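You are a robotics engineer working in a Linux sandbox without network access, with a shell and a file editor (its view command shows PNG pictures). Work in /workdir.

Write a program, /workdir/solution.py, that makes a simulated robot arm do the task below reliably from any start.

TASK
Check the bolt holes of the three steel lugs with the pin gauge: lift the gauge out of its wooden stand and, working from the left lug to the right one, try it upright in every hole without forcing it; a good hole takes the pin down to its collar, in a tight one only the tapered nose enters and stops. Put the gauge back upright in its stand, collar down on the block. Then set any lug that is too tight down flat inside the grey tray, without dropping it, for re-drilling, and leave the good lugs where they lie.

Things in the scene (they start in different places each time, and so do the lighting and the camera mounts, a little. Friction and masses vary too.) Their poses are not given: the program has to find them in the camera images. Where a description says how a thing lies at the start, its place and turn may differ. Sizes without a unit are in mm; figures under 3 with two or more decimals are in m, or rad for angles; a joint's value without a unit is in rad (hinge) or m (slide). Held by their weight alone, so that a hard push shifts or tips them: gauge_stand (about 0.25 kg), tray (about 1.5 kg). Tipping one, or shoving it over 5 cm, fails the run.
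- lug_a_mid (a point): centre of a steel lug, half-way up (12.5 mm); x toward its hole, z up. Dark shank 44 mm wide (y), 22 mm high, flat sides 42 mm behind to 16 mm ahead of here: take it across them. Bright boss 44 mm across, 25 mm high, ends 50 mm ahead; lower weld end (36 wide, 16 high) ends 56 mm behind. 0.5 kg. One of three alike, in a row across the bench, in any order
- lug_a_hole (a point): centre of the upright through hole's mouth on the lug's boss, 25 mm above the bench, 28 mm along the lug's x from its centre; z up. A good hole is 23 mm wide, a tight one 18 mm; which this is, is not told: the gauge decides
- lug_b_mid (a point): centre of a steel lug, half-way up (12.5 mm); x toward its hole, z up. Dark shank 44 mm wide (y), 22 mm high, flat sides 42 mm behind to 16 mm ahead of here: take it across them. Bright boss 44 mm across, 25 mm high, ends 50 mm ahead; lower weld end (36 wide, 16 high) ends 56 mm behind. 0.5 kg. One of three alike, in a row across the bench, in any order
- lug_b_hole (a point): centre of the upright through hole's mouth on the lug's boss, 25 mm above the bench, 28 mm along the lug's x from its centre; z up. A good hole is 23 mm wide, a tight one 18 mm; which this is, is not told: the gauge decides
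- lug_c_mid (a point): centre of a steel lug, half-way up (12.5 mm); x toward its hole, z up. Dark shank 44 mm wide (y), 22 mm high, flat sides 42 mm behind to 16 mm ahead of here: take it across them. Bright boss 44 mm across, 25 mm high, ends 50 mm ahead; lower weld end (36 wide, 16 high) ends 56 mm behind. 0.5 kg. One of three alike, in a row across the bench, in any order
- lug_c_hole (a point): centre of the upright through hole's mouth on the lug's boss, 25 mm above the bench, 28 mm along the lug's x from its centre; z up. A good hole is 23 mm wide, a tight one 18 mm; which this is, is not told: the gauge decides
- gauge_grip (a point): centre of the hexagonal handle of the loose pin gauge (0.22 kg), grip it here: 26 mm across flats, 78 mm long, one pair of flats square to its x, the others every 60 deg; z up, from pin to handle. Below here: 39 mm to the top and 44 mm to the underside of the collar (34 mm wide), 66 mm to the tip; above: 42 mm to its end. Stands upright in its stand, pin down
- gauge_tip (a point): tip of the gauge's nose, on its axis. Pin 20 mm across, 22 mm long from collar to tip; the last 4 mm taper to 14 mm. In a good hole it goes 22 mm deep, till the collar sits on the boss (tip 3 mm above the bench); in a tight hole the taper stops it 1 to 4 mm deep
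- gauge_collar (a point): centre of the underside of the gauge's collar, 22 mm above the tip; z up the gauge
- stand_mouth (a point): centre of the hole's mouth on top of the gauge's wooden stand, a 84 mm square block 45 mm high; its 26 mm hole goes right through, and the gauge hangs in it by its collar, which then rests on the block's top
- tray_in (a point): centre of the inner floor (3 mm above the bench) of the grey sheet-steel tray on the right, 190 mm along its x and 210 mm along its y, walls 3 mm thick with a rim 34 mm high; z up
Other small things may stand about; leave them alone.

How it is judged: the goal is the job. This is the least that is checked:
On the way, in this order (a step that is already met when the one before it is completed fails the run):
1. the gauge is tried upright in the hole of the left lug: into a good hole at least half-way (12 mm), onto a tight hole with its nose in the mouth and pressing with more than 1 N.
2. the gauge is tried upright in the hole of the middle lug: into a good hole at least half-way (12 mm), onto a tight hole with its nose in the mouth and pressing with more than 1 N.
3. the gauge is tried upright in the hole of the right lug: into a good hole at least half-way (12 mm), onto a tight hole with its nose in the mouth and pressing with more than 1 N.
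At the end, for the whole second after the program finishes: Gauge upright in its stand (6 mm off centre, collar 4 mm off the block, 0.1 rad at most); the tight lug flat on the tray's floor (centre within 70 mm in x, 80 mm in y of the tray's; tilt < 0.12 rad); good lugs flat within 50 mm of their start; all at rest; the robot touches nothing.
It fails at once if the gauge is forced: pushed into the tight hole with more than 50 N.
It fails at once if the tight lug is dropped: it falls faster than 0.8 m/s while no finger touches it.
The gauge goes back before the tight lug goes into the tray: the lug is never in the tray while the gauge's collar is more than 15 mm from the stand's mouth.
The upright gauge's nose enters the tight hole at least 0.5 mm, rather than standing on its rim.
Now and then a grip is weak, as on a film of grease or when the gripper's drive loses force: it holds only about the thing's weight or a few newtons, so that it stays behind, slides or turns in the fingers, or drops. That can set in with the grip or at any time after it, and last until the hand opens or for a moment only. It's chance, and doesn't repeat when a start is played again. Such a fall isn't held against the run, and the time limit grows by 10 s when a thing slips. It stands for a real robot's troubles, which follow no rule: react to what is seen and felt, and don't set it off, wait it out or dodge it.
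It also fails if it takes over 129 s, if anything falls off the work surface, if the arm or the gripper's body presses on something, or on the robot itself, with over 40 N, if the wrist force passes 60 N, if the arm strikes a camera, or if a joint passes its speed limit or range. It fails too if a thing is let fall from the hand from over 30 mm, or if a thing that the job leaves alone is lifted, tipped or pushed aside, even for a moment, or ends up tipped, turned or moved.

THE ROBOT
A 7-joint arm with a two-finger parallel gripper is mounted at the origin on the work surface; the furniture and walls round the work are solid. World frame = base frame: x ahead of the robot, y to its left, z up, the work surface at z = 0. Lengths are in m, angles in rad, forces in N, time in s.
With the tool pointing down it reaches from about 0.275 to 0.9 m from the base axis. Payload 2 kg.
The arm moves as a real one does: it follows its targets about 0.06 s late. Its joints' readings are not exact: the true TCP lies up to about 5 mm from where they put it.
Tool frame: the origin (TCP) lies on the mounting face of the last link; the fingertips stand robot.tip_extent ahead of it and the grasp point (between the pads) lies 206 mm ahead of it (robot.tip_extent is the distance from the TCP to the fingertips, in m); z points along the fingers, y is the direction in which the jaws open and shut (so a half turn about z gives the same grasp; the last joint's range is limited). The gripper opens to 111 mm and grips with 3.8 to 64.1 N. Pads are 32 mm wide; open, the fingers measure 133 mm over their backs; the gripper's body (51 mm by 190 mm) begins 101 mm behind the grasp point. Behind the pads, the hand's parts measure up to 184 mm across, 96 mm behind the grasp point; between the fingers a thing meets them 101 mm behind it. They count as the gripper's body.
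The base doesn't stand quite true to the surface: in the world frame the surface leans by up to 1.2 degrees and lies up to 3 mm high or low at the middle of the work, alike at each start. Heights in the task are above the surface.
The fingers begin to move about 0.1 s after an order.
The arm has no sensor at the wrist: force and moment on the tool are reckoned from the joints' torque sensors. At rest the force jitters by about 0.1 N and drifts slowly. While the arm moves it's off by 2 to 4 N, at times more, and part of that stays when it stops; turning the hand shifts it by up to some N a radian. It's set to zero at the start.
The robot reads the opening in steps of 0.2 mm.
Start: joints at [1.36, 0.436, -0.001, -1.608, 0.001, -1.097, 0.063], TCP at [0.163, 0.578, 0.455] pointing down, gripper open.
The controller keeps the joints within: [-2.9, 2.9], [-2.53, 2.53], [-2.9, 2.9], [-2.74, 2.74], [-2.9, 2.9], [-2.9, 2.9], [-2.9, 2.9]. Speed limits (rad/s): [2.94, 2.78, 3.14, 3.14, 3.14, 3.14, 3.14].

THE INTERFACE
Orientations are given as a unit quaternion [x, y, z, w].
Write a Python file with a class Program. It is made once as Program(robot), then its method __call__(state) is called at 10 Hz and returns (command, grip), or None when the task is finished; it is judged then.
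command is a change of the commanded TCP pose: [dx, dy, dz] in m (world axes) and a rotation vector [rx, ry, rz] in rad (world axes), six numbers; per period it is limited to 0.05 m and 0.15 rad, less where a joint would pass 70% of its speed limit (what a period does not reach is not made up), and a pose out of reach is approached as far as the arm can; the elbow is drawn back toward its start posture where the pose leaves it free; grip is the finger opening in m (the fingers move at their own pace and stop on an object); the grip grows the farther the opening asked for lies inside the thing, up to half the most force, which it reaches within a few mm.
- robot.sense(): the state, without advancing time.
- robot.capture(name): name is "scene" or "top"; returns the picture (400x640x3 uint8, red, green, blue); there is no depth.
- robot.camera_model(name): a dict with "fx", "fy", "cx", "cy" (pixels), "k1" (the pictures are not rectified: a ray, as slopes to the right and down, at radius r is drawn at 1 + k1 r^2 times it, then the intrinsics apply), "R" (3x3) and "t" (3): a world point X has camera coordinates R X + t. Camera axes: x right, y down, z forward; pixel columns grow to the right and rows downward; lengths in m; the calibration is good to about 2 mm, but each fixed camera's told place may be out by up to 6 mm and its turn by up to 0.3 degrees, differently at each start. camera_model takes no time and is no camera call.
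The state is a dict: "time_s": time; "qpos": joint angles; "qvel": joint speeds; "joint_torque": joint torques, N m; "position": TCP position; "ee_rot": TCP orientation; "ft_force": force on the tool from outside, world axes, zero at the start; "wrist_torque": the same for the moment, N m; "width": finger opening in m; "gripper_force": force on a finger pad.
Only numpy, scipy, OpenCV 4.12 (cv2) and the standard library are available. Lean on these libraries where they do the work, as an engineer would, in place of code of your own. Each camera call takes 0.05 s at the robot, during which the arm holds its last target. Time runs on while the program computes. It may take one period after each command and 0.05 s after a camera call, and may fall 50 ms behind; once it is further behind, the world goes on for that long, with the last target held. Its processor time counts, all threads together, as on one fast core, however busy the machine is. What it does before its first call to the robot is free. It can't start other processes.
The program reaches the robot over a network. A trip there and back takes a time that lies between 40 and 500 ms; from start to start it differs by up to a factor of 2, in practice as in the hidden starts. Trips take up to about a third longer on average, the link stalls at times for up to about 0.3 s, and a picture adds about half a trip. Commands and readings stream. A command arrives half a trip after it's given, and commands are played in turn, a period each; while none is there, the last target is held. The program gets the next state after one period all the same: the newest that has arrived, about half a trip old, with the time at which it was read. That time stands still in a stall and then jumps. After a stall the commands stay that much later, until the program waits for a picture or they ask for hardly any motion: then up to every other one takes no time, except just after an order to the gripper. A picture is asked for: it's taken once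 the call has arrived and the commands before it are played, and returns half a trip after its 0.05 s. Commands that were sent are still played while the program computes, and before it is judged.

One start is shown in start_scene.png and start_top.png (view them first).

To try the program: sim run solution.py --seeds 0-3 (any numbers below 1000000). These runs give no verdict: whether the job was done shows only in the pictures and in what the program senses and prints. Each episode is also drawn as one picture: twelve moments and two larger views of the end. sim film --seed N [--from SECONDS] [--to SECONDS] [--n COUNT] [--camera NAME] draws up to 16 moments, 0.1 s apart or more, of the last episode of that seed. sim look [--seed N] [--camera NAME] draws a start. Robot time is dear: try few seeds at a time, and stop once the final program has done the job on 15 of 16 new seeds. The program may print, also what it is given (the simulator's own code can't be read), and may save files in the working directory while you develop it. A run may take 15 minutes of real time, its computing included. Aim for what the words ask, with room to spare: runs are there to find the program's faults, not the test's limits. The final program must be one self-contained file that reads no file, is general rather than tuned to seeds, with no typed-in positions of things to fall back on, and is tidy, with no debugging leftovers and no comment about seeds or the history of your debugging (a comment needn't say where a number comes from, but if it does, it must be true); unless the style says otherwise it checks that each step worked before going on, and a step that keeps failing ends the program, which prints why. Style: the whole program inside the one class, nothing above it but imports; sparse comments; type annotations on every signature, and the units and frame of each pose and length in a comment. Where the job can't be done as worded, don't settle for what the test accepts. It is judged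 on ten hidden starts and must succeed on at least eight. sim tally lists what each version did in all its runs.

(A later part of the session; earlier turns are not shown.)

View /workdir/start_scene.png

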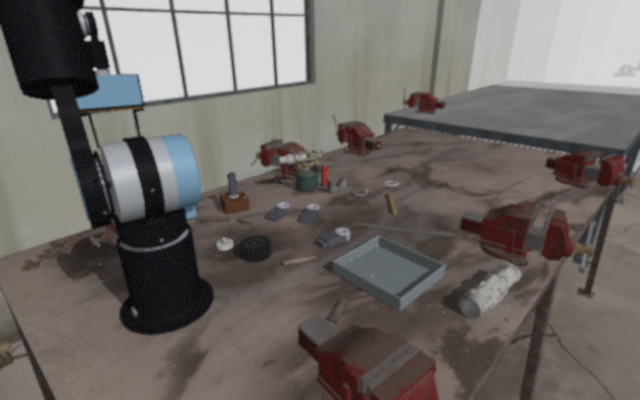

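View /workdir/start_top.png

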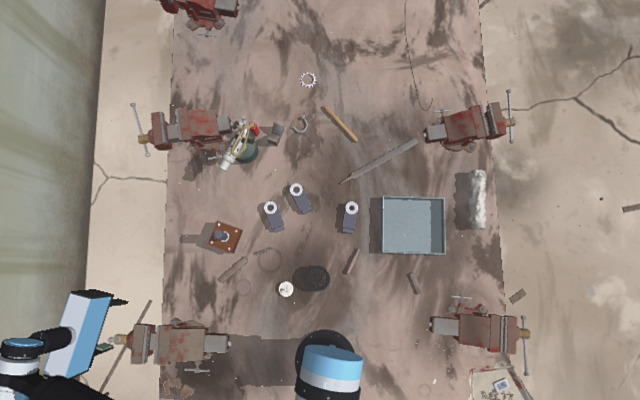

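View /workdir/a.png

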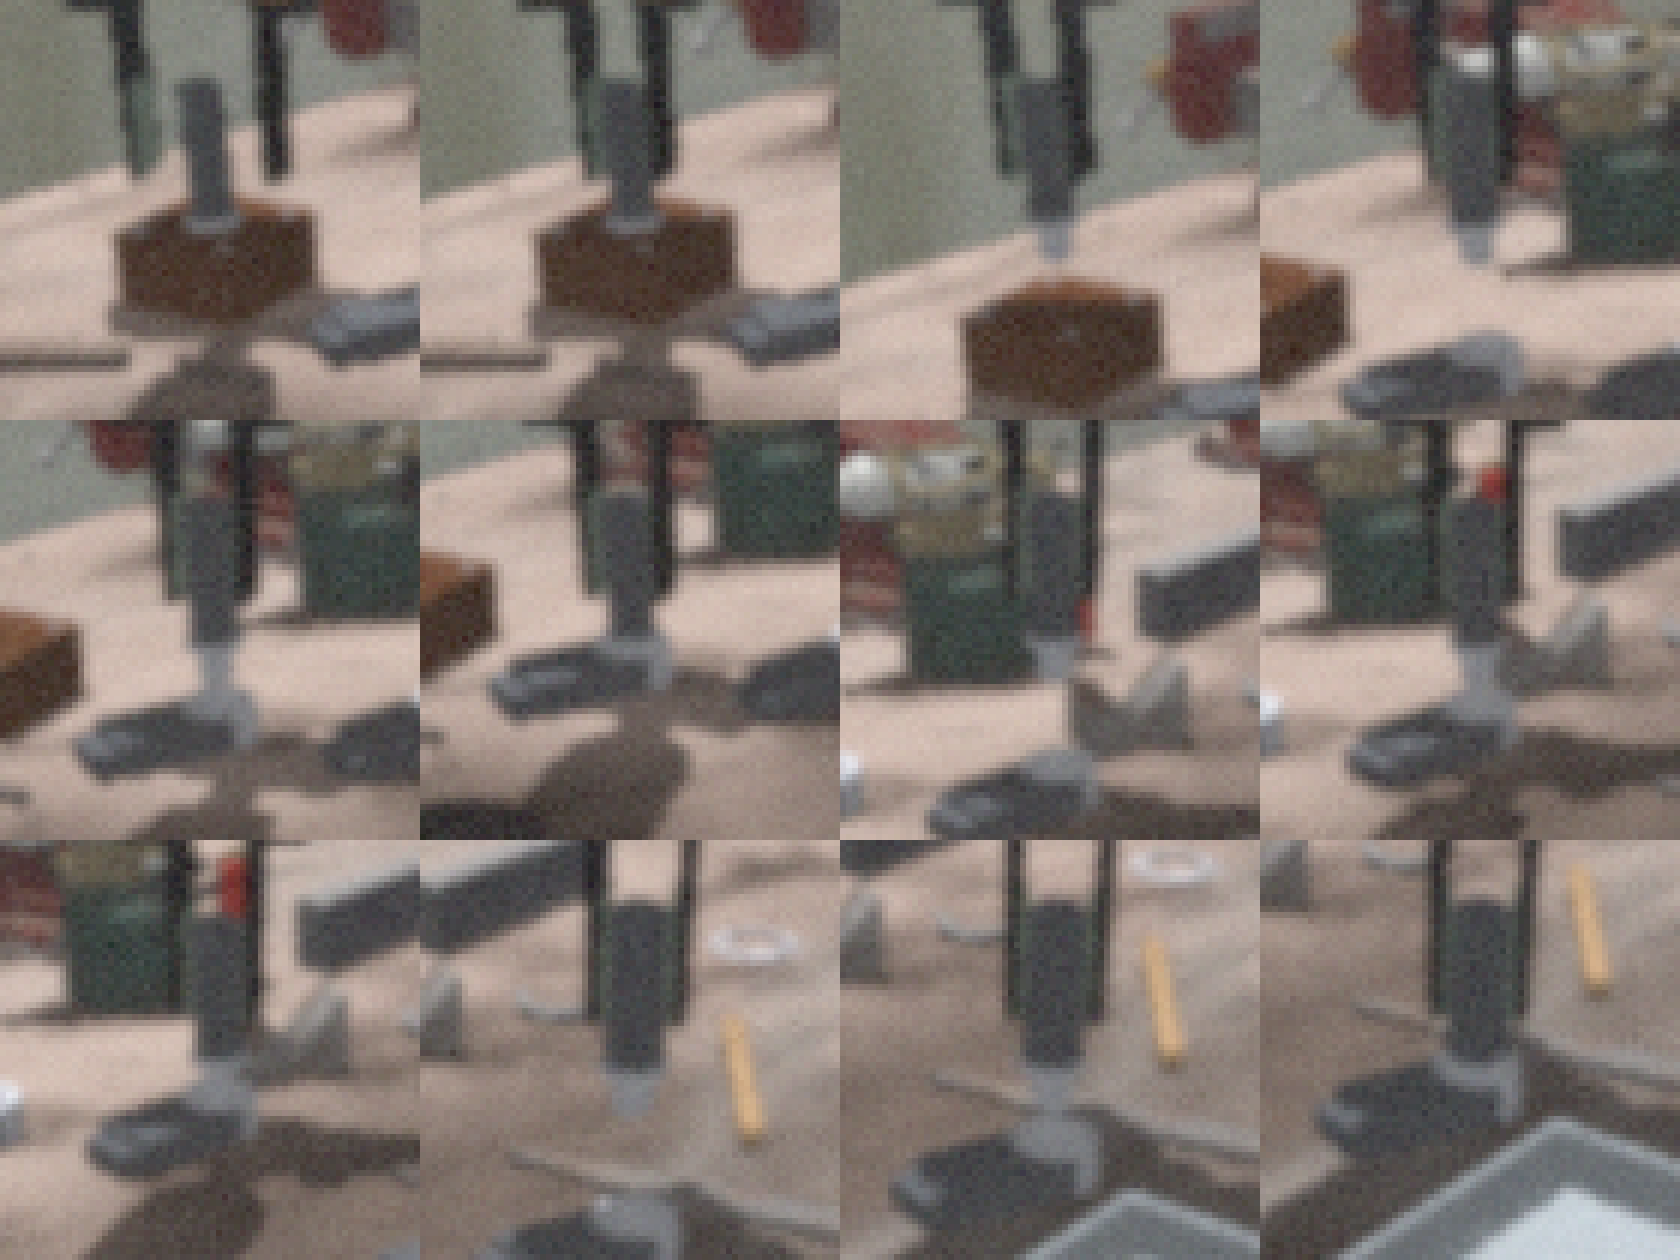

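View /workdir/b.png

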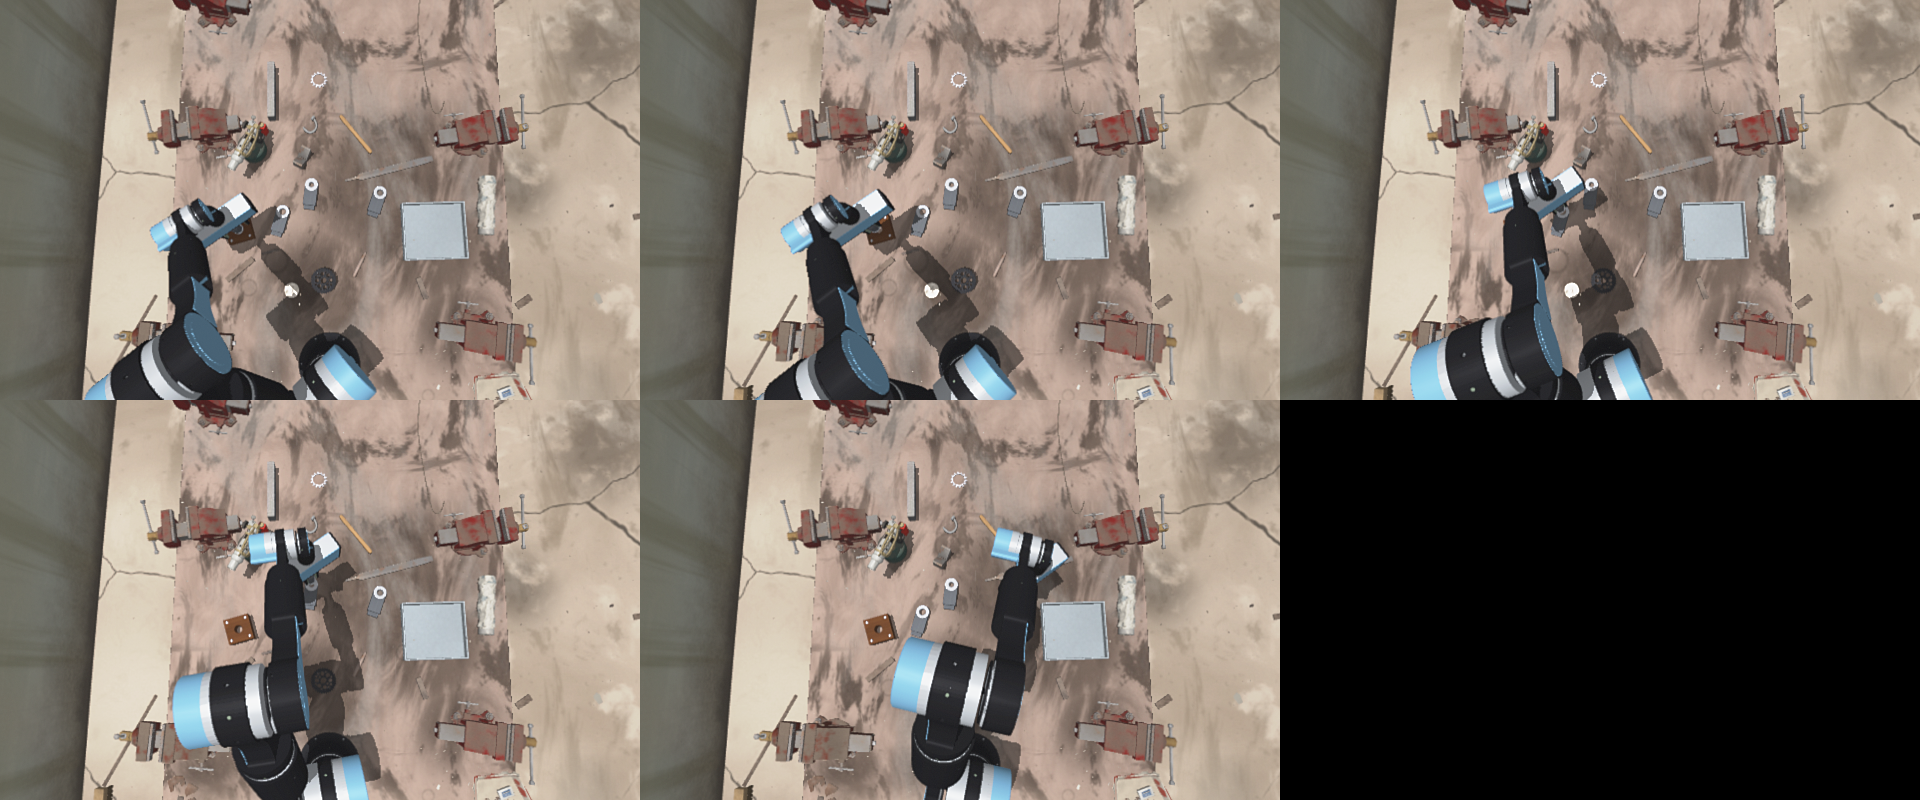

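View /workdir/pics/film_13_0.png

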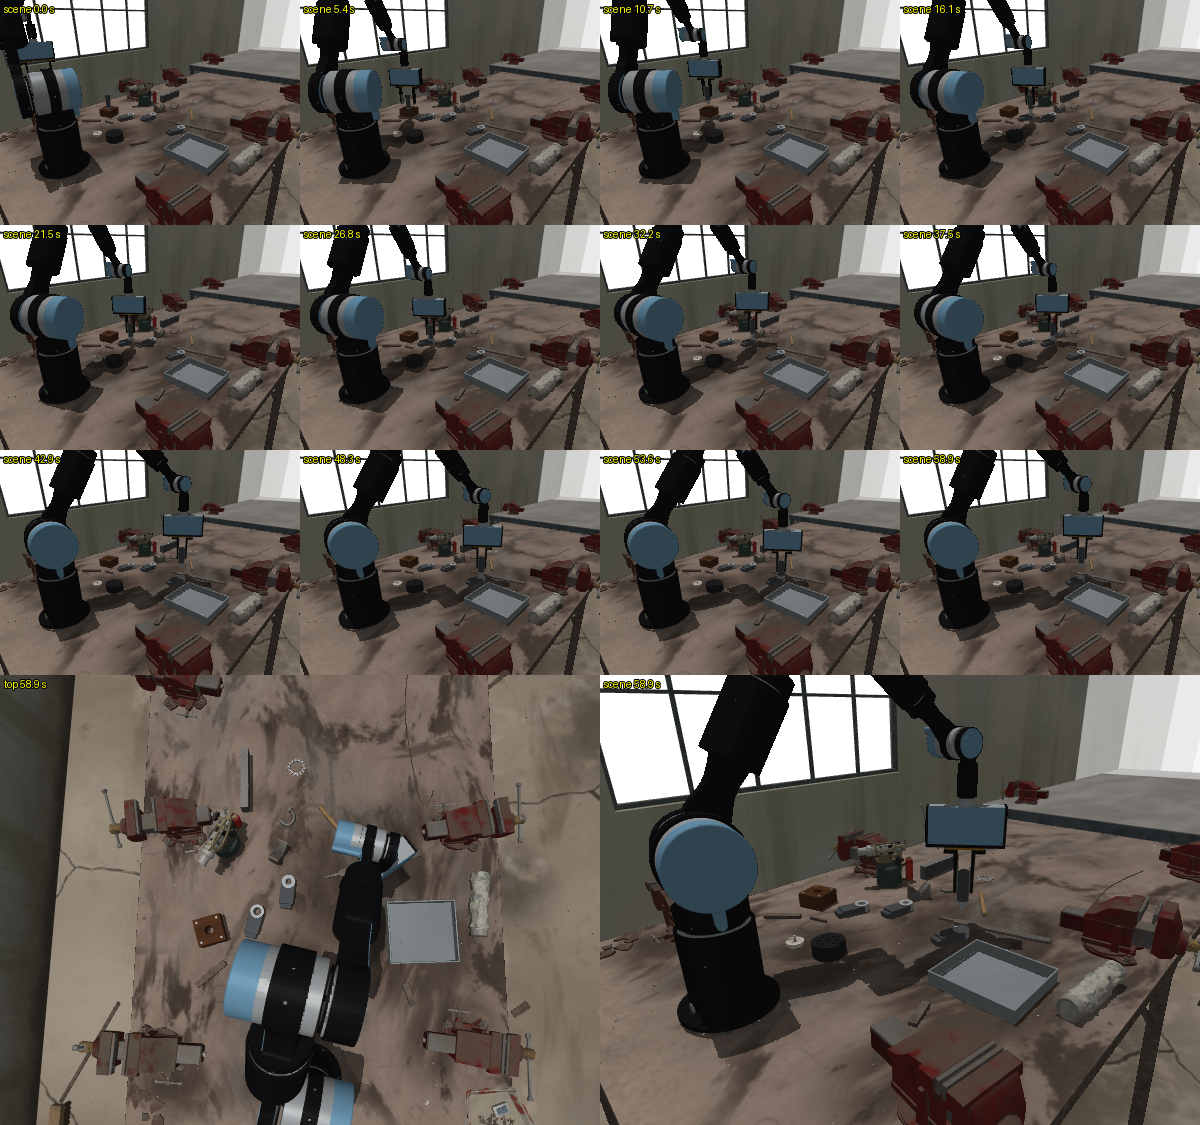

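```bash
cd /workdir; cat > solution.py <<'E'
from __future__ import annotations

from collections.abc import Callable, Generator, Sequence
from dataclasses import dataclass
from typing import Any

import cv2
import numpy as np
from scipy.optimize import least_squares
from scipy.spatial.transform import Rotation


class Program:
    """Gauges three lugs from left to right and sets the tight ones in the tray.

    Lengths are in m, angles in rad, forces in N, pixels are (column, row). Frames:
      map   the world frame as the two cameras, adjusted to each other, see it
      arm   the world frame as the joint readings give it, some mm off the map
      tool  origin at the TCP, z along the fingers, y along the jaws' travel
    """

    Steps = Generator[np.ndarray, None, Any]  # yields one command a period
    Solids = list[np.ndarray]  # convex bodies as corner points, the hindmost first

    class Failed(Exception):
        """The job cannot go on."""

    class Slipped(Exception):
        """The thing in the hand has moved or is gone."""

    @dataclass
    class Thing:
        point: np.ndarray  # m, map: centre of the hole's mouth, or of the tray's floor
        yaw: float  # rad, map
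        bore: float = 0.0  # m, the hole's width as it looks from above

    # Heights above the bench, m.
    BOSS, SHANK, BLOCK, TRAY_FLOOR, TRAY_RIM = 0.025, 0.022, 0.045, 0.003, 0.034
    # Distances from the gauge's tip along its axis, m.
    PIN, GRIP, LENGTH = 0.022, 0.066, 0.108
    PADS = np.array([0.0, 0.0, 0.206])  # m, tool: the grasp point
    UP = np.array([0.0, 0.0, 1.0])
    STIFFNESS = 14000.0  # N/m, of the arm against a vertical contact
    AREA = np.mgrid[0.2:0.85:0.003, -0.6:0.6:0.003]  # m, map: x and y of the searched bench
    CELL = 0.003  # m, the spacing of AREA

    def __init__(self, robot: Any) -> None:
        self.robot = robot
        self.cameras = {name: dict(robot.camera_model(name)) for name in ("top", "scene")}
        self.state = robot.sense()
        self.target = np.array(self.state["position"])  # m, arm: commanded TCP
        self.turn = Rotation.from_quat(self.state["ee_rot"])  # arm: commanded orientation
        self.home = (self.target, self.turn)
        self.opening = float(self.state["width"])  # m
        self.held_width = 0.0  # m, the least opening that still holds the thing carried
        self.plane = np.zeros(3)  # map: the bench's height (m) and its slopes along x and y
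        # Kalman state: arm minus map (m), its gradients along x and y, the gauge's tip (m, tool).
        self.belief = np.zeros(12)
        self.doubt = np.diag(np.repeat([0.004, 0.004, 0.004, 0.01], 3) ** 2)
        self.steps = self.work()

    def __call__(self, state: dict[str, Any]) -> tuple[np.ndarray, float] | None:
        self.state = state
        try:
            return next(self.steps), self.opening
        except StopIteration:
            return None
        except self.Failed as reason:
            print(f"Stopped: {reason}")
            return None

    # ---- The job ----

    def work(self) -> Steps:
        self.survey()
        tight: list[bool] = []
        for _ in range(4):
            try:
                yield from self.take_gauge(self.stand.point)
                while len(tight) < len(self.lugs):
                    tight.append((yield from self.check_hole(self.lugs[len(tight)])))
                    print(f"Lug {len(tight)} from the left: {'tight' if tight[-1] else 'good'}")
                yield from self.return_gauge()
                break
            except self.Slipped as reason:
                raise self.Failed(f"Slip: {reason}")
        else:
            raise self.Failed("the gauge keeps slipping")
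        rejects = [lug for lug, verdict in zip(self.lugs, tight) if verdict]
        for i, lug in enumerate(rejects):
            yield from self.reject(lug, 0.064 * (i - (len(rejects) - 1) / 2))
        print("Done")

    def take_gauge(self, mouth: np.ndarray) -> Steps:
        """Grips the gauge that hangs in the hole at mouth (m, map) and lifts it clear."""
        tip = mouth - self.PIN * self.normal()
        grip = tip + self.GRIP * self.normal()
        view = self.lugs[1].point - self.eye("scene")
        heading = np.arctan2(view[1], view[0]) - 0.15  # the scene camera looks between the fingers
        yaw = heading + (self.gauge_yaw - heading + np.pi / 6) % (np.pi / 3) - np.pi / 6
        self.opening = 0.065
        yield from self.move_pads(grip + 0.08 * self.UP, self.downward(yaw), 0.4)
        yield from self.move_pads(grip, self.turn, 0.15)
        yield from self.settle()
        if not (yield from self.clamp(0.023, 0.033)):
            raise self.Slipped("the gauge is not between the fingers")
        self.forget_tip(self.PADS + self.GRIP * self.UP, (0.01, 0.0007, 0.01))
        # Closing shifts the gauge along the jaws' travel only.
        self.learn(tip, [self.turn.apply([1, 0, 0]), self.UP], [0.0008, 0.0007])
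        taken = self.pose()
        yield from self.move(self.target + 0.047 * self.UP, self.turn, 0.1)
        yield from self.sight()
        shift = (self.tip_at(*taken) - tip) * [1, 1, 0]
        mouth += shift * max(0.0, 1 - 0.002 / np.linalg.norm(shift))

    def check_hole(self, lug: Thing) -> Steps:
        """Tries the gauge in the lug's hole and returns whether that is tight."""
        above = lug.point + 0.04 * self.UP
        yield from self.move_tip(above, 0.25)
        yield from self.sight()
        tight = yield from self.probe(lug)
        yield from self.move_tip(above, 0.1)
        yield from self.sight()  # the depths count only if the gauge kept its place in the hand
        return tight

    def probe(self, lug: Thing) -> Steps:
        """Feels for the hole and returns whether the gauge stops with only its nose in it."""
        looks_wide = lug.bore > 0.0215
        referenced, stops = False, 0
        for spot in self.search_spots(lug.point, 0.003):
            yield from self.move_tip(spot + self.clearance(spot) * self.UP, 0.08)
            contact = yield from self.insert(spot, looks_wide)
            if contact is None:
                raise self.Slipped("the gauge meets no resistance")
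            depth = lug.point[2] - self.tip_at(*contact)[2]  # m
            if abs(depth - self.PIN) < 0.005:
                self.learn(lug.point - self.PIN * self.UP, np.eye(3), [0.002, 0.002, 0.0003], contact)
                return False
            if not -0.004 < depth < 0.007:
                raise self.Slipped(f"the gauge stops at a depth of {1000 * depth:.0f} mm")
            yield from self.move(self.target + 0.009 * self.UP, self.turn, 0.08)
            if not referenced:
                yield from self.touch_shank(lug)
                referenced = True
                depth = lug.point[2] - self.tip_at(*contact)[2]
            print(f"  the nose stops {1000 * depth:.1f} mm deep")
            stops += 0.0015 < depth < 0.005
            # The taper can also catch on the edge of a good hole, so a doubtful stop is repeated.
            if stops >= (3 if looks_wide else 1):
                self.learn(lug.point, np.eye(3)[:2], [0.0015, 0.0015], contact)
                return True
        raise self.Failed("the gauge's nose does not find the hole")

    def touch_shank(self, lug: Thing) -> Steps:
        """Touches the flat shank, so that depths in the hole beside it are known exactly."""
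        spot = self.on_bench(lug.point + self.downward(lug.yaw).apply([-0.04, 0, 0]), self.SHANK)
        yield from self.move_tip(spot + 0.01 * self.UP, 0.1)
        yield from self.move_tip(spot + self.clearance(spot) * self.UP, 0.08)
        contact = yield from self.press(self.clearance(spot) + 0.005)
        if contact is None:
            raise self.Slipped("the gauge meets no resistance")
        self.learn(spot, [self.UP], [0.0001], contact)
        yield from self.move_tip(spot + 0.01 * self.UP, 0.08)

    def insert(self, mouth: np.ndarray, roomy: bool) -> Steps:
        """Lowers the gauge from just above mouth (m, map) until it rests on something."""
        to_mouth = self.tip_at(self.target, self.turn)[2] - mouth[2]  # m
        contact = yield from self.press(to_mouth + 0.005)
        if contact is None and roomy and self.load < 3.0:
            yield from self.move_tip(mouth + (0.003 - self.PIN) * self.UP, 0.04)
        if contact is None:
            to_seat = self.tip_at(self.target, self.turn)[2] - mouth[2] + self.PIN  # m
            contact = yield from self.press(to_seat + 0.005, tare=False)
        return contact

    def return_gauge(self) -> Steps:
        mouth = self.stand.point
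        above = mouth + 0.025 * self.UP
        yield from self.move_tip(above, 0.3)
        yield from self.sight()
        for spot in self.search_spots(mouth, 0.007):
            yield from self.move_tip(spot + self.clearance(spot) * self.UP, 0.08)
            contact = yield from self.insert(spot, True)
            if contact is None or mouth[2] - self.tip_at(*contact)[2] > 0.012:
                break
            yield from self.move(self.target + 0.008 * self.UP, self.turn, 0.08)
        else:
            raise self.Failed("the gauge does not go into its stand")
        yield from self.release(0.06)
        yield from self.move(self.target + 0.08 * self.UP, self.turn, 0.2)

    def reject(self, lug: Thing, lane: float) -> Steps:
        """Sets the lug in the tray, lane (m) to the left of its centre."""
        yield from self.move(*self.home, 0.45)
        self.refit_lug(lug, self.robot.capture("top"))
        turn = self.downward(lug.yaw)
        grip = self.on_bench(lug.point + turn.apply([-0.03, 0, 0]), 0.015)  # m, map
        self.opening = 0.07
        yield from self.move_pads(grip + 0.06 * self.UP, turn, 0.4)
        yield from self.move_pads(grip + 0.024 * self.UP, turn, 0.1)
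        if (yield from self.press(0.009)) is not None:
            raise self.Failed("a finger lands on something")
        yield from self.move_pads(grip, turn, 0.06)
        yield from self.settle()
        if not (yield from self.clamp(0.04, 0.049)):
            raise self.Failed("the lug is not between the fingers")
        turn = self.downward(self.tray.yaw)
        goal = self.on_bench(self.tray.point + turn.apply([0, -lane, 0]), 0.015 + self.TRAY_FLOOR)
        try:
            yield from self.move_pads(grip + 0.06 * self.UP, self.turn, 0.1)
            yield from self.move_pads(goal + 0.057 * self.UP, turn, 0.25)
            yield from self.move_pads(goal + 0.012 * self.UP, turn, 0.08)
            yield from self.press(0.016)
        except self.Slipped as reason:
            raise self.Failed(f"Slip: {reason}")
        yield from self.release(0.07)
        yield from self.move(self.target + 0.1 * self.UP, self.turn, 0.2)

    def search_spots(self, centre: np.ndarray, pitch: float) -> list[np.ndarray]:
        """Points (m, map) about pitch (m) apart, first along the scene camera's line of sight."""
        across = self.view_axes(centre)[0]
        along = np.cross(self.UP, across)
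        pattern = [(0, 0), (1, 0), (-1, 0), (0.5, 0.9), (-0.5, -0.9), (-0.5, 0.9), (0.5, -0.9),
                   (2, 0), (-2, 0), (1.5, 0.9), (-1.5, -0.9), (-1.5, 0.9), (1.5, -0.9)]
        return [centre + pitch * (a * along + b * across) for a, b in pattern]

    # ---- Motion ----

    def pose(self) -> tuple[np.ndarray, Rotation]:
        """The TCP as last read (m, arm)."""
        return np.array(self.state["position"]), Rotation.from_quat(self.state["ee_rot"])

    def downward(self, yaw: float) -> Rotation:
        """The hand square to the bench with its x at yaw (rad, map)."""
        lean = Rotation.from_rotvec(np.cross(self.UP, self.normal()))
        return lean * Rotation.from_euler("xz", [np.pi, yaw])

    def step(self, target: np.ndarray, turn: Rotation) -> Steps:
        """One period toward a TCP pose (m, arm), watching the grip."""
        command = np.r_[target - self.target, (turn * self.turn.inv()).as_rotvec()]
        self.target, self.turn = target, turn
        yield command
        if self.state["width"] < self.held_width:
            self.held_width = 0.0
            raise self.Slipped("the hand is empty")

    def move(self, target: np.ndarray, turn: Rotation, speed: float) -> Steps:
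        """A smooth straight move of the TCP (m, arm) at up to speed (m/s)."""
        start, first = self.target, self.turn
        swing = (turn * first.inv()).as_rotvec()
        seconds = max(np.linalg.norm(target - start) / speed, np.linalg.norm(swing) / 1.1, 0.2)
        count = int(np.ceil(seconds * 10 * np.pi / 2))
        for share in (1 - np.cos(np.linspace(0, np.pi, count + 1)[1:])) / 2:
            yield from self.step(start + share * (target - start), Rotation.from_rotvec(share * swing) * first)

    def move_pads(self, point: np.ndarray, turn: Rotation, speed: float) -> Steps:
        """Brings the grasp point to point (m, map)."""
        offset = self.offset_rows(point) @ self.belief[:9]
        yield from self.move(point + offset - turn.apply(self.PADS), turn, speed)

    def move_tip(self, point: np.ndarray, speed: float) -> Steps:
        """Brings the held gauge's tip to point (m, map)."""
        target = self.target
        for _ in range(2):
            target = target + point - self.tip_at(target, self.turn)
        yield from self.move(target, self.turn, speed)

    def wait(self, periods: int) -> Steps:
        for _ in range(periods):
            yield from self.step(self.target, self.turn)

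    def settle(self) -> Steps:
        """Waits until the readings show the arm at rest on its target."""
        for _ in range(25):
            gap = np.linalg.norm(self.state["position"] - self.target)  # m
            if gap < 0.0012 and np.abs(self.state["qvel"]).max() < 0.015:
                return
            yield from self.wait(1)
        raise self.Failed("the arm does not reach its target")

    def press(self, travel: float, tare: bool = True) -> Steps:
        """Feels down by at most travel (m); returns the TCP pose (m, arm) of first contact or None.

        The target leads the late readings only as far as gives a gentle force on contact.
        """
        floor = self.target[2] - travel  # m, arm
        yield from self.settle()
        if tare:
            readings = []
            for _ in range(3):
                readings.append(self.state["ft_force"][2])
                yield from self.wait(1)
            self.tare = np.mean(readings)
        self.load = 0.0
        for _ in range(int(travel / 0.00005) + 30):
            position, turn = self.pose()
            force = self.state["ft_force"][2] - self.tare
            self.load += 0.3 * (force - self.load)
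            if force > 10.0:
                return position + force / self.STIFFNESS * self.UP, turn
            if position[2] < floor + 0.0003:
                return None
            wanted = max(position[2] - (21.0 - force) / self.STIFFNESS, floor - 0.001)
            yield from self.step(self.target - np.clip(self.target[2] - wanted, 0, 0.0008) * self.UP, self.turn)
        raise self.Failed("the arm does not follow its target")

    def clamp(self, least: float, most: float) -> Steps:
        """Shuts the jaws and returns whether they hold something least to most (m) wide."""
        self.opening = least - 0.01
        widths = []
        while len(widths) < 25:
            yield from self.wait(1)
            widths.append(self.state["width"])
            if len(widths) > 3 and widths[-1] < most and np.ptp(widths[-4:]) < 0.0005:
                break
        held = least < widths[-1] < most
        self.held_width = least - 0.003 if held else 0.0
        return held

    def release(self, opening: float) -> Steps:
        """Takes the pressure off and opens the jaws to opening (m)."""
        self.held_width = 0.0
        yield from self.move(self.target + 0.001 * self.UP, self.turn, 0.05)
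        self.opening = opening
        for _ in range(30):
            yield from self.wait(1)
            if self.state["width"] > opening - 0.004:
                return
        raise self.Failed("the gripper does not open")

    # ---- Where the gauge's tip is: a Kalman filter on sightings and touches ----

    def offset_rows(self, point: np.ndarray) -> np.ndarray:
        """Takes the belief's first nine entries to arm minus map (m) near point (m, map)."""
        return np.kron([1.0, *(point - self.centre)[:2]], np.eye(3))

    def tip_rows(self, position: np.ndarray, turn: Rotation) -> np.ndarray:
        """Takes the belief to the tip (m, map) less the TCP's position (m, arm)."""
        return np.c_[-self.offset_rows(position + turn.apply(self.PADS)), turn.as_matrix()]

    def tip_at(self, position: np.ndarray, turn: Rotation) -> np.ndarray:
        """The tip (m, map) at a TCP pose (m, arm)."""
        return position + self.tip_rows(position, turn) @ self.belief

    def tip_doubt(self, direction: np.ndarray) -> float:
        """The tip's standard deviation (m) along a direction (map)."""
        row = direction @ self.tip_rows(self.target, self.turn)
        return float(np.sqrt(row @ self.doubt @ row))

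    def clearance(self, point: np.ndarray) -> float:
        """How far (m) above a surface a fast approach must end."""
        return 0.0015 + 2 * self.tip_doubt(self.UP)

    def forget_tip(self, tip: np.ndarray, spread: Sequence[float]) -> None:
        """Starts the tip's place in the hand afresh from a guess and its spread (m, tool)."""
        self.belief[9:] = tip
        self.doubt[9:, :] = self.doubt[:, 9:] = 0.0
        self.doubt[9:, 9:] = np.diag(np.square(spread))

    def learn(self, tip: np.ndarray, directions: Sequence[np.ndarray], spread: Sequence[float],
              pose: tuple[np.ndarray, Rotation] | None = None) -> None:
        """Takes in that the tip lay at tip (m, map), to within spread (m) along directions."""
        pose = pose or self.pose()
        rows = np.array(directions) @ self.tip_rows(*pose)
        gain = self.doubt @ rows.T @ np.linalg.inv(rows @ self.doubt @ rows.T + np.diag(np.square(spread)))
        self.belief = self.belief + gain @ np.array(directions) @ (tip - self.tip_at(*pose))
        self.doubt = self.doubt - gain @ rows @ self.doubt

    def sight(self) -> Steps:
        """Looks at the held gauge, refines the belief and checks that it has not slipped."""
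        yield from self.wait(2)
        picture = self.robot.capture("scene")
        yield from self.settle()
        expected = self.tip_at(*self.pose())
        seen, spread = self.find_held_gauge(picture, expected)
        axes = self.view_axes(expected)
        for axis, noise in zip(axes, spread):
            miss = axis @ (seen - expected)  # m
            if abs(miss) > 0.002 + 3 * np.hypot(noise, self.tip_doubt(axis)):
                raise self.Slipped(f"the gauge has moved {1000 * abs(miss):.0f} mm in the hand")
        self.learn(seen, axes, spread)

    # ---- Finding things ----

    def survey(self) -> None:
        """Finds the stand, the gauge, the lugs and the tray, and adjusts the cameras on them."""
        top, scene = self.robot.capture("top"), self.robot.capture("scene")
        self.centre = np.zeros(3)
        self.stand = self.find_stand(top)
        self.lugs = sorted(self.find_lugs(top, 3), key=self.rightness)
        if len(self.lugs) < 3:
            raise self.Failed("fewer than three lugs are in view")
        self.centre = np.mean([thing.point for thing in (self.stand, *self.lugs)], axis=0)  # m, map
        self.adjust_cameras(scene)
        self.tray = self.find_tray(top)
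        gauge = self.posed(self.gauge_solids(), self.stand.point - self.PIN * self.UP, self.lying(0.0))
        mask = self.silhouette("scene", gauge[1:], (0, 0, *scene.shape[1::-1]), 2)
        self.backdrop = cv2.inpaint(scene, mask.astype(np.uint8), 3, cv2.INPAINT_TELEA)

    @staticmethod
    def rightness(thing: Thing) -> float:
        return -thing.point[1]

    def find_stand(self, top: np.ndarray) -> Thing:
        def template(x: np.ndarray, y: np.ndarray) -> list[np.ndarray]:
            screw, side = np.hypot(abs(x) - 0.031, abs(y) - 0.031), np.maximum(abs(x), abs(y))
            wood = (side < 0.042) & (screw > 0.005) & (np.hypot(x, y) > 0.02)
            return [self.contrast(wood, (side > 0.042) & (side < 0.055)),
                    self.contrast(screw < 0.004, screw < 0.009)]

        def solids(p: np.ndarray) -> Program.Solids:
            mouth = self.on_bench(p, self.BLOCK)
            return (self.posed(self.stand_solids(), mouth, self.lying(p[2]))
                    + self.posed(self.gauge_solids()[1:], mouth - self.PIN * self.UP, self.lying(p[3])))

        bright, _, wood = self.plan_view(top, self.BLOCK)
        (*found, score), = self.search([wood, bright], template, 0.08, np.radians(np.arange(0, 90, 6)), 1)
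        if score < 0.6:
            raise self.Failed("the gauge's stand is not in view")
        fits = [self.fit("top", top, solids, [*found, yaw], [0.001, 0.001, 0.02, 0.1]) for yaw in (0.0, 0.5)]
        best = fits[int(fits[1].cost < fits[0].cost)].x
        self.gauge_yaw = best[3]  # rad, map
        return self.Thing(self.on_bench(best, self.BLOCK), best[2])

    def find_lugs(self, top: np.ndarray, count: int) -> list[Thing]:
        def template(x: np.ndarray, y: np.ndarray) -> list[np.ndarray]:
            radius = np.hypot(x, y)
            boss = (radius > 0.012) & (radius < 0.021)
            shank = (abs(x + 0.052) < 0.03) & (abs(y) < 0.021)
            beside = (abs(x + 0.052) < 0.04) & (abs(y) < 0.032) & (radius > 0.024)
            ring = self.contrast(boss, radius < 0.008) + self.contrast(boss, abs(radius - 0.027) < 0.003)
            return [0.5 * ring, 0.4 * self.contrast(shank, beside)]

        bright, grey, _ = self.plan_view(top, self.BOSS)
        found = self.search([bright, grey], template, 0.1, np.radians(np.arange(-180, 180, 12)), count)
        lugs = [self.Thing(self.on_bench(p, self.BOSS), p[2]) for p in found if p[3] > 0.45]
        for lug in lugs:
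            self.refit_lug(lug, top)
        return lugs

    def refit_lug(self, lug: Thing, top: np.ndarray) -> None:
        def solids(p: np.ndarray) -> Program.Solids:
            return self.posed(self.lug_solids(p[3]), self.on_bench(p, self.BOSS), self.lying(p[2]))

        p = self.fit("top", top, solids, [*lug.point[:2], lug.yaw, 0.021], [0.001, 0.001, 0.02, 0.002]).x
        lug.point, lug.yaw, lug.bore = self.on_bench(p, self.BOSS), p[2], p[3]

    def find_tray(self, top: np.ndarray) -> Thing:
        def template(x: np.ndarray, y: np.ndarray) -> list[np.ndarray]:
            outside = np.maximum(abs(x) - 0.098, abs(y) - 0.108)
            return [self.contrast(outside < 0, outside < 0.017)]

        _, grey, _ = self.plan_view(top, 0.02)
        found, = self.search([grey], template, 0.17, np.radians(np.arange(-45, 45, 5)), 1)
        if found[3] < 0.45:
            raise self.Failed("the tray is not in view")
        return self.Thing(self.on_bench(found, self.TRAY_FLOOR), found[2])

    def adjust_cameras(self, scene: np.ndarray) -> None:
        """Bundle adjustment of both cameras, the bench's plane and the four mouths."""
        things = [self.stand, *self.lugs]
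        heights = [self.BLOCK] + [self.BOSS] * len(self.lugs)
        gauge = [solid - self.PIN * self.UP for solid in self.gauge_solids()[1:]]
        shapes = [self.stand_solids() + gauge] + [self.lug_solids(lug.bore) for lug in self.lugs]
        pixels = {"top": self.project("top", np.array([thing.point for thing in things])), "scene": []}
        shift = np.zeros(2)
        for thing, shape in zip(things, shapes):
            axes = self.view_axes(thing.point)

            def solids(p: np.ndarray) -> Program.Solids:
                return self.posed(shape, thing.point + p @ axes, self.lying(thing.yaw))

            for _ in range(2):
                shift = self.fit("scene", scene, solids, shift, [0.001, 0.001]).x
            pixels["scene"].append(self.project("scene", thing.point + shift @ axes))
        told = {name: (camera["R"], self.eye(name)) for name, camera in self.cameras.items()}
        prior = np.r_[np.tile(np.repeat([0.003, 0.0025], 3), 2), 0.002, 0.012, 0.012]

        def misses(p: np.ndarray) -> np.ndarray:
            for (name, (rotation, eye)), error in zip(told.items(), p[:12].reshape(2, 6)):
                rotation = rotation @ Rotation.from_rotvec(error[3:]).as_matrix()
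                self.cameras[name].update(R=rotation, t=-rotation @ (eye + error[:3]))
            self.plane = p[12:15]
            for thing, xy, height in zip(things, p[15:].reshape(-1, 2), heights):
                thing.point = self.on_bench(xy, height)
            points = np.array([thing.point for thing in things])
            return np.r_[(self.project("top", points) - pixels["top"]).ravel() / 0.1,
                         (self.project("scene", points) - pixels["scene"]).ravel() / 0.2, p[:15] / prior]

        start = np.r_[np.zeros(15), np.ravel([thing.point[:2] for thing in things])]
        misses(least_squares(misses, start, x_scale=0.003, loss="soft_l1", f_scale=2.0).x)

    def find_held_gauge(self, scene: np.ndarray, expected: np.ndarray) -> tuple[np.ndarray, np.ndarray]:
        """The held gauge's tip (m, map) near expected, and its spread (m) along the view axes."""
        axes = self.view_axes(expected)
        position, turn = self.pose()
        origin = position - self.offset_rows(expected) @ self.belief[:9]  # m, map: the TCP
        hand = self.posed(self.finger_solids(self.state["width"]), origin, turn)
        moves = np.array([axes[0], self.normal()])

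        def solids(p: np.ndarray) -> Program.Solids:
            return self.posed(self.gauge_solids(True), expected + p @ moves, self.lying(0.0))

        reach = [solid for a in (-0.012, 0.012) for b in (-0.04, 0.0) for solid in solids(np.array([a, b]))]
        mismatch = self.matcher("scene", scene, [np.vstack(reach)], self.backdrop, hand)
        starts = np.mgrid[-0.008:0.009:0.004, -0.042:0.031:0.006].reshape(2, -1).T
        start = starts[np.argmin([np.abs(mismatch(solids(p))).sum() for p in starts])]
        fit = self.fit("scene", scene, solids, start, [0.001, 0.001], self.backdrop, hand)
        return expected + fit.x @ moves, np.hypot(fit.spread, [0.0005, 0.0007])

    def plan_view(self, top: np.ndarray, height: float) -> tuple[np.ndarray, np.ndarray, np.ndarray]:
        """How bright, grey and wooden AREA looks at height (m) above the bench."""
        points = self.on_bench(np.moveaxis(self.AREA, 0, -1), height)
        view = cv2.remap(top, self.project("top", points).astype(np.float32), None, cv2.INTER_LINEAR)
        red, green, blue = cv2.split(view.astype(np.float32))
        warmth = (red - blue) / (red + blue + 1)
        bright = view.min(axis=2).astype(np.float32)
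        wood = (warmth > 0.25) & (green > 1.15 * blue)
        return bright / np.percentile(bright, 99.7), np.clip((0.09 - warmth) / 0.06, 0, 1), wood.astype(np.float32)

    def search(self, views: Sequence[np.ndarray], template: Callable, reach: float, yaws: np.ndarray,
               count: int) -> list[np.ndarray]:
        """The best matches (x, y in m, map; yaw; score) of a template of radius reach (m)."""
        cells = int(reach / self.CELL)
        x, y = np.mgrid[-cells:cells + 1, -cells:cells + 1] * self.CELL
        scores = []
        for yaw in yaws:
            kernels = template(x * np.cos(yaw) + y * np.sin(yaw), y * np.cos(yaw) - x * np.sin(yaw))
            scores.append(sum(cv2.filter2D(view, -1, kernel.astype(np.float32))
                              for view, kernel in zip(views, kernels)))
        scores = np.array(scores)
        best, found = scores.max(axis=0), []
        for _ in range(count):
            _, score, _, (j, i) = cv2.minMaxLoc(best)
            found.append(np.array([*self.AREA[:, i, j], yaws[scores[:, i, j].argmax()], score]))
            cv2.circle(best, (j, i), int(0.04 / self.CELL), -1.0, cv2.FILLED)
        return found

    @staticmethod
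    def contrast(inside: np.ndarray, around: np.ndarray) -> np.ndarray:
        around = around & ~inside
        return inside / inside.sum() - around / around.sum()

    # ---- Fitting drawn solids to a picture ----

    def fit(self, name: str, picture: np.ndarray, solids: Callable, start: Sequence[float],
            steps: Sequence[float], backdrop: np.ndarray | None = None, hidden: Solids = ()) -> Any:
        """Refines the parameters of solids from start; steps are their typical small changes."""
        start, steps = np.array(start, float), np.array(steps)
        mismatch = self.matcher(name, picture, solids(start), backdrop, hidden)

        def residuals(scaled: np.ndarray) -> np.ndarray:
            return mismatch(solids(start + (scaled - 20) * steps))

        result = least_squares(residuals, np.full(len(start), 20.0), diff_step=0.004, loss="soft_l1",
                               f_scale=6.0, max_nfev=12, xtol=5e-4)
        result.x = start + (result.x - 20) * steps
        noise = 3 * np.sqrt(np.mean(result.fun ** 2))  # neighbouring pixels and colours err alike
        result.spread = noise * steps * np.sqrt(np.diag(np.linalg.pinv(result.jac.T @ result.jac)))
        return result

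    def matcher(self, name: str, picture: np.ndarray, region: Solids, backdrop: np.ndarray | None,
                hidden: Solids) -> Callable:
        """A function giving the colour errors of solids (m, map) drawn round region, colours free."""
        corners = self.project(name, np.vstack(region))
        low = np.clip(corners.min(axis=0).astype(int) - 4, 0, np.array(picture.shape[1::-1]) - 2)
        high = np.clip(corners.max(axis=0).astype(int) + 6, low + 2, picture.shape[1::-1])
        box, window = (*low, *high), np.s_[low[1]:high[1], low[0]:high[0]]
        used = self.silhouette(name, region, box, 3) & ~self.silhouette(name, hidden, box, 1)
        seen = picture[window][used].astype(float)
        ramps = np.argwhere(used) / used.shape - 0.5

        def mismatch(solids: Program.Solids) -> np.ndarray:
            shares = self.draw(name, solids, box)[used]
            behind, wanted = shares[:, :1], seen
            if backdrop is None:
                basis = np.c_[shares, behind * ramps]
            else:
                basis, wanted = shares[:, 1:], seen - behind * backdrop[window][used] * self.exposure(picture)
            colours = np.linalg.solve(basis.T @ basis + 1e-4 * np.eye(basis.shape[1]), basis.T @ wanted)
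            return (basis @ colours - wanted).ravel()

        return mismatch

    def exposure(self, picture):
        return np.median((picture[::8, ::8] + 1.0) / (self.backdrop[::8, ::8] + 1.0), axis=(0, 1))

    def draw(self, name: str, solids: Solids, box: Sequence[int]) -> np.ndarray:
        """The share of the background and of each solid (m, map) in each pixel of box."""
        width, height = box[2] - box[0], box[3] - box[1]
        rows, columns = np.mgrid[:2 * height, :2 * width].astype(np.float32) / 2 - 0.25
        grid = np.stack([columns.ravel(), rows.ravel(), np.ones(rows.size, np.float32)])
        free, shares = np.ones(rows.shape, np.float32), []
        for solid in reversed(solids):
            hull = cv2.convexHull((self.project(name, solid) - box[:2]).astype(np.float32))[:, 0]
            normals = (np.roll(hull, -1, axis=0) - hull)[:, ::-1] * np.float32([1, -1])
            normals /= np.linalg.norm(normals, axis=1, keepdims=True) + 1e-9
            outside = (np.c_[normals, -(normals * hull).sum(axis=1)] @ grid).max(axis=0)
            shares.append(free * np.clip(0.5 - 2 * outside, 0, 1).reshape(rows.shape))
            free = free - shares[-1]
        blur = {"top": 0.8, "scene": 1.8}[name]  # half pixels
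        return np.dstack([cv2.resize(cv2.GaussianBlur(share, (0, 0), blur), (width, height),
                                     interpolation=cv2.INTER_AREA) for share in [free, *shares[::-1]]])

    def silhouette(self, name: str, solids: Solids, box: Sequence[int], margin: int) -> np.ndarray:
        """The pixels of box within margin pixels of the solids (m, map)."""
        mask = np.zeros((box[3] - box[1], box[2] - box[0]), np.uint8)
        for solid in solids:
            corners = np.round(self.project(name, solid) - box[:2]).astype(np.int32)
            cv2.fillConvexPoly(mask, cv2.convexHull(corners), 1)
        return cv2.dilate(mask, cv2.getStructuringElement(cv2.MORPH_ELLIPSE, (2 * margin + 1,) * 2)) > 0

    # ---- Geometry ----

    def project(self, name: str, points: np.ndarray) -> np.ndarray:
        """The pixels of points (m, map)."""
        camera = self.cameras[name]
        local = points @ camera["R"].T + camera["t"]
        slopes = local[..., :2] / local[..., 2:]
        slopes = slopes * (1 + camera["k1"] * (slopes ** 2).sum(axis=-1, keepdims=True))
        return slopes * [camera["fx"], camera["fy"]] + [camera["cx"], camera["cy"]]

    def eye(self, name: str) -> np.ndarray:
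        """The camera's place (m, map)."""
        return -self.cameras[name]["R"].T @ self.cameras[name]["t"]

    def view_axes(self, point: np.ndarray) -> np.ndarray:
        """Rightward and upward (map) as the scene camera sees point (m, map)."""
        ray = point - self.eye("scene")
        right = np.cross(ray, self.UP)
        axes = np.array([right, np.cross(right, ray)])
        return axes / np.linalg.norm(axes, axis=1, keepdims=True)

    def on_bench(self, place: np.ndarray, height: float) -> np.ndarray:
        """The point (m, map) height (m) above the bench at the x and y of place (m, map)."""
        xy = place[..., :2]
        z = height + self.plane[0] + (xy - self.centre[:2]) @ self.plane[1:]
        return np.concatenate([xy, z[..., None]], axis=-1)

    def normal(self) -> np.ndarray:
        return np.r_[-self.plane[1:], 1.0]

    def lying(self, yaw: float) -> Rotation:
        """The orientation of a thing flat on the bench at yaw (rad, map)."""
        return Rotation.from_rotvec([self.plane[2], -self.plane[1], 0]) * Rotation.from_rotvec([0, 0, yaw])

    @staticmethod
    def posed(solids: Solids, origin: np.ndarray, turn: Rotation) -> Solids:
        """Solids (m, own frame) with that frame at origin (m, map)."""
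        matrix = turn.as_matrix()
        return [solid @ matrix.T + origin for solid in solids]

    @staticmethod
    def prism(radius: float, levels: Sequence[float], sides: int = 16) -> np.ndarray:
        """A regular prism about z with corners at radius (m) and the z of levels (m)."""
        corners = radius * np.exp(2j * np.pi * (np.arange(sides) + 0.5) / sides)
        return np.vstack([np.c_[corners.real, corners.imag, np.full(sides, z)] for z in levels])

    @staticmethod
    def block(xs: Sequence[float], half_width: float, levels: Sequence[float]) -> np.ndarray:
        """A box with corners at xs, half_width to either side and levels (m, own frame)."""
        return np.array([[x, y, z] for x in xs for y in (-half_width, half_width) for z in levels])

    def lug_solids(self, bore: float) -> Solids:
        """m, from the hole's mouth, with a hole bore (m) wide."""
        end, shank = (-0.084, -0.07), (-0.07, -0.005)
        return [self.prism(0.0222, (-0.025, 0)), self.block(shank, 0.022, (-0.025, -0.003)),
                self.block(end, 0.018, (-0.025, -0.009)), self.block(end, 0.018, (-0.009,)),
                self.block(shank, 0.022, (-0.003,)), self.prism(0.0222, (0,)), self.prism(bore / 2, (0,))]

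    def stand_solids(self) -> Solids:
        """m, from the hole's mouth."""
        screws = [self.prism(0.004, (0.001,), 8) + [x, y, 0] for x in (-0.031, 0.031) for y in (-0.031, 0.031)]
        return [self.block((-0.042, 0.042), 0.042, levels) for levels in ((-0.045, 0), (0,))] + screws

    def gauge_solids(self, plain: bool = False) -> Solids:
        """m, from the tip: pin, collar and handle; plain leaves out the flats and top faces."""
        pin = np.vstack([self.prism(0.007, (0,)), self.prism(0.01, (0.004, self.PIN))])
        collar = self.prism(0.017, (self.PIN, 0.027))
        if plain:
            return [pin, collar, self.prism(0.0143, (0.027, 0.106))]
        return [pin, collar, collar[16:], self.prism(0.015, (0.027, 0.105), 6), self.prism(0.015, (0.106,), 6)]

    def finger_solids(self, width: float) -> Solids:
        """m, tool, at an opening of width (m)."""
        finger = self.block((-0.016, 0.016), 0.007, (0.1, self.robot.tip_extent))
        return [finger + [0, side * (width / 2 + 0.007), 0] for side in (-1, 1)]
E
cat > dev.py <<'E'
import sys; sys.path.insert(0,'/workdir')
import numpy as np, pickle, hashlib, copy
import solution
np.set_printoptions(precision=1,suppress=True,linewidth=170)
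class Rec:
    def __init__(s,r,o): s.r=r; s.o=o; s.tip_extent=r.tip_extent; s.sense=r.sense; s.camera_model=r.camera_model
    def capture(s,n):
        im=s.r.capture(n); s.o.pics.append((s.o.state['time_s'],n,im)); return im
class Program(solution.Program):
    def __init__(s,r):
        s.pics=[];s.log=[];s.sights=[]; s.told={n:r.camera_model(n) for n in('top','scene')}
        s.h=hashlib.md5(s.told['top']['t'].tobytes()).hexdigest()[:6]; print('id',s.h)
        super().__init__(Rec(r,s)); s.gf=0
    def t(s): return '%5.1f'%s.state['time_s']
    def __call__(s,st):
        try: out=super().__call__(st)
        except Exception:
            import traceback; print(traceback.format_exc()); out=None
        s.log.append((dict(st),s.target.copy(),s.opening))
        if s.held_width and abs(st['gripper_force']-s.gf)>5: print(s.t(),'gripforce %.1f w %.1f'%(st['gripper_force'],st['width']*1e3))
        s.gf=st['gripper_force']
        if out is None: pickle.dump(dict(log=s.log,pics=s.pics,sights=s.sights,told=s.told),open('/workdir/data/r_%s.pkl'%s.h,'wb'))
        return out
    def survey(s):
        super().survey(); print('plane',s.plane*1e3,'stand',s.stand.point*1e3,'bores',np.array([l.bore for l in s.lugs])*1e3)
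    def snap(s): return copy.deepcopy({k:v for k,v in s.__dict__.items() if k in('cameras','state','target','turn','plane','belief','doubt','centre','backdrop','colours')})
    def find_held_gauge(s,im,e,*a):
        s.sights.append((s.snap(),im,e,*a)); r=super().find_held_gauge(im,e,*a); ax=s.view_axes(e)
        print(s.t(),'sight miss',ax@(r[0]-e)*1e3,'sd',r[1]*1e3,'doubt',np.array([s.tip_doubt(x) for x in ax])*1e3,*r[2:]); return r
    def press(s,*a,**k):
        n=len(s.log); r=yield from super().press(*a,**k)
        F=np.array([l[0]['ft_force'] for l in s.log[n:]] or [[0,0,0]])
        if r is not None: print(s.t(),'contact tip z %.1f'%((s.tip_at(*r)-s.on_bench(s.tip_at(*r),0))[2]*1e3),'b',s.belief[:3]*1e3,'h',s.belief[9:]*1e3,'lat',np.ptp(F,axis=0)[:2])
        return r
    def clamp(s,*a):
        r=yield from super().clamp(*a); print(s.t(),'clamp',r,'%.1f'%(s.state['width']*1e3),'%.1f'%s.state['gripper_force']); return r
E
sim run dev.py --seeds 0-3
```

```text
seed 0: ran (8.54 s, 0.82 s of it while the program computed)
  peaks (forces smoothed over 0.04 s; joint_speed as a share of its limit): {'wrist_N': 4.07, 'joint_speed': 0.2}
  printed:
    id 27b7be
    plane [-0.   5.3 16.5] stand [435.4 301.   48. ] bores [24.7 19.3 24. ]
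    Stopped: the arm does not reach its target
seed 1: ran (8.36 s, 0.84 s of it while the program computed)
  peaks (forces smoothed over 0.04 s; joint_speed as a share of its limit): {'wrist_N': 1.73, 'joint_speed': 0.19}
  printed:
    id 44dced
    plane [-0.1  2.9 18.1] stand [546.9 320.1  49.1] bores [25.8 23.6 19.1]
    Stopped: the arm does not reach its target
seed 2: ran (8.98 s, 0.87 s of it while the program computed)
  peaks (forces smoothed over 0.04 s; joint_speed as a share of its limit): {'wrist_N': 1.3, 'joint_speed': 0.19}
  printed:
    id fd4846
    plane [-0.2 10.4 14.4] stand [542.1 329.1  48.1] bores [22.9 18.2 22.2]
    Stopped: the arm does not reach its target
seed 3: ran (79.55 s, 0.75 s of it while the program computed)
  peaks (forces smoothed over 0.04 s; joint_speed as a share of its limit): {'wrist_N': 12.09, 'joint_speed': 0.29}
  printed:
    id 49ca51
    plane [-0.1 12.6 11.4] stand [522.  341.2  47.9] bores [25.6 24.7 19. ]
      7.5 clamp True 28.8 32.0
      9.3 sight miss [-1.9  0.9] sd [0.9 1.5] doubt [4.2 0.7]
     11.7 sight miss [-0.6  2.7] sd [0.5 0.8] doubt [1.2 1.1]
     22.7 contact tip z 3.4 b [ 1.7 -1.3 -0.2] h [  0.6  -0.1 270.8] lat [4.  2.3]
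     24.7 sight miss [-0.6  1.7] sd [0.5 0.8] doubt [0.5 0.4]
    Lug 1 from the left: good
     26.5 sight miss [-0.2  0.6] sd [0.5 0.8] doubt [0.6 0.6]
     36.8 contact tip z 3.4 b [ 1.8 -1.6 -0.2] h [  1.6  -0.1 271. ] lat [2.8 1.6]
     38.8 sight miss [-0.9  1.2] sd [0.5 0.8] doubt [0.4 0.4]
    Lug 2 from the left: good
     40.7 sight miss [-0.8  1.2] sd [0.5 0.8] doubt [0.6 0.6]
     47.4 contact tip z 23.4 b [ 1.8 -1.9 -0.1] h [  2.3  -0.1 271.1] lat [2.9 5.2]
     51.8 contact tip z 22.7 b [ 1.8 -1.9 -0.1] h [  2.3  -0.1 271.1] lat [1.7 1.8]
      the nose stops 2.4 mm deep
     54.0 sight miss [-0.2  2.2] sd [0.6 0.8] doubt [0.4 0.4]
    Lug 3 from the left: tight
     57.4 sight miss [-1.1  1.3] sd [0.9 1.5] doubt [0.6 0.5]
     67.3 contact tip z 23.8 b [ 1.8 -2.  -0.1] h [  2.9  -0.1 271.2] lat [3.8 2.6]
    Stopped: the arm does not reach its target
seed 0 drawn, picture: /workdir/pics/film_17_0.png
seed 1 drawn, picture: /workdir/pics/film_17_1.png
seed 2 drawn, picture: /workdir/pics/film_17_2.png
seed 3 drawn, picture: /workdir/pics/film_17_3.png
4 run
```

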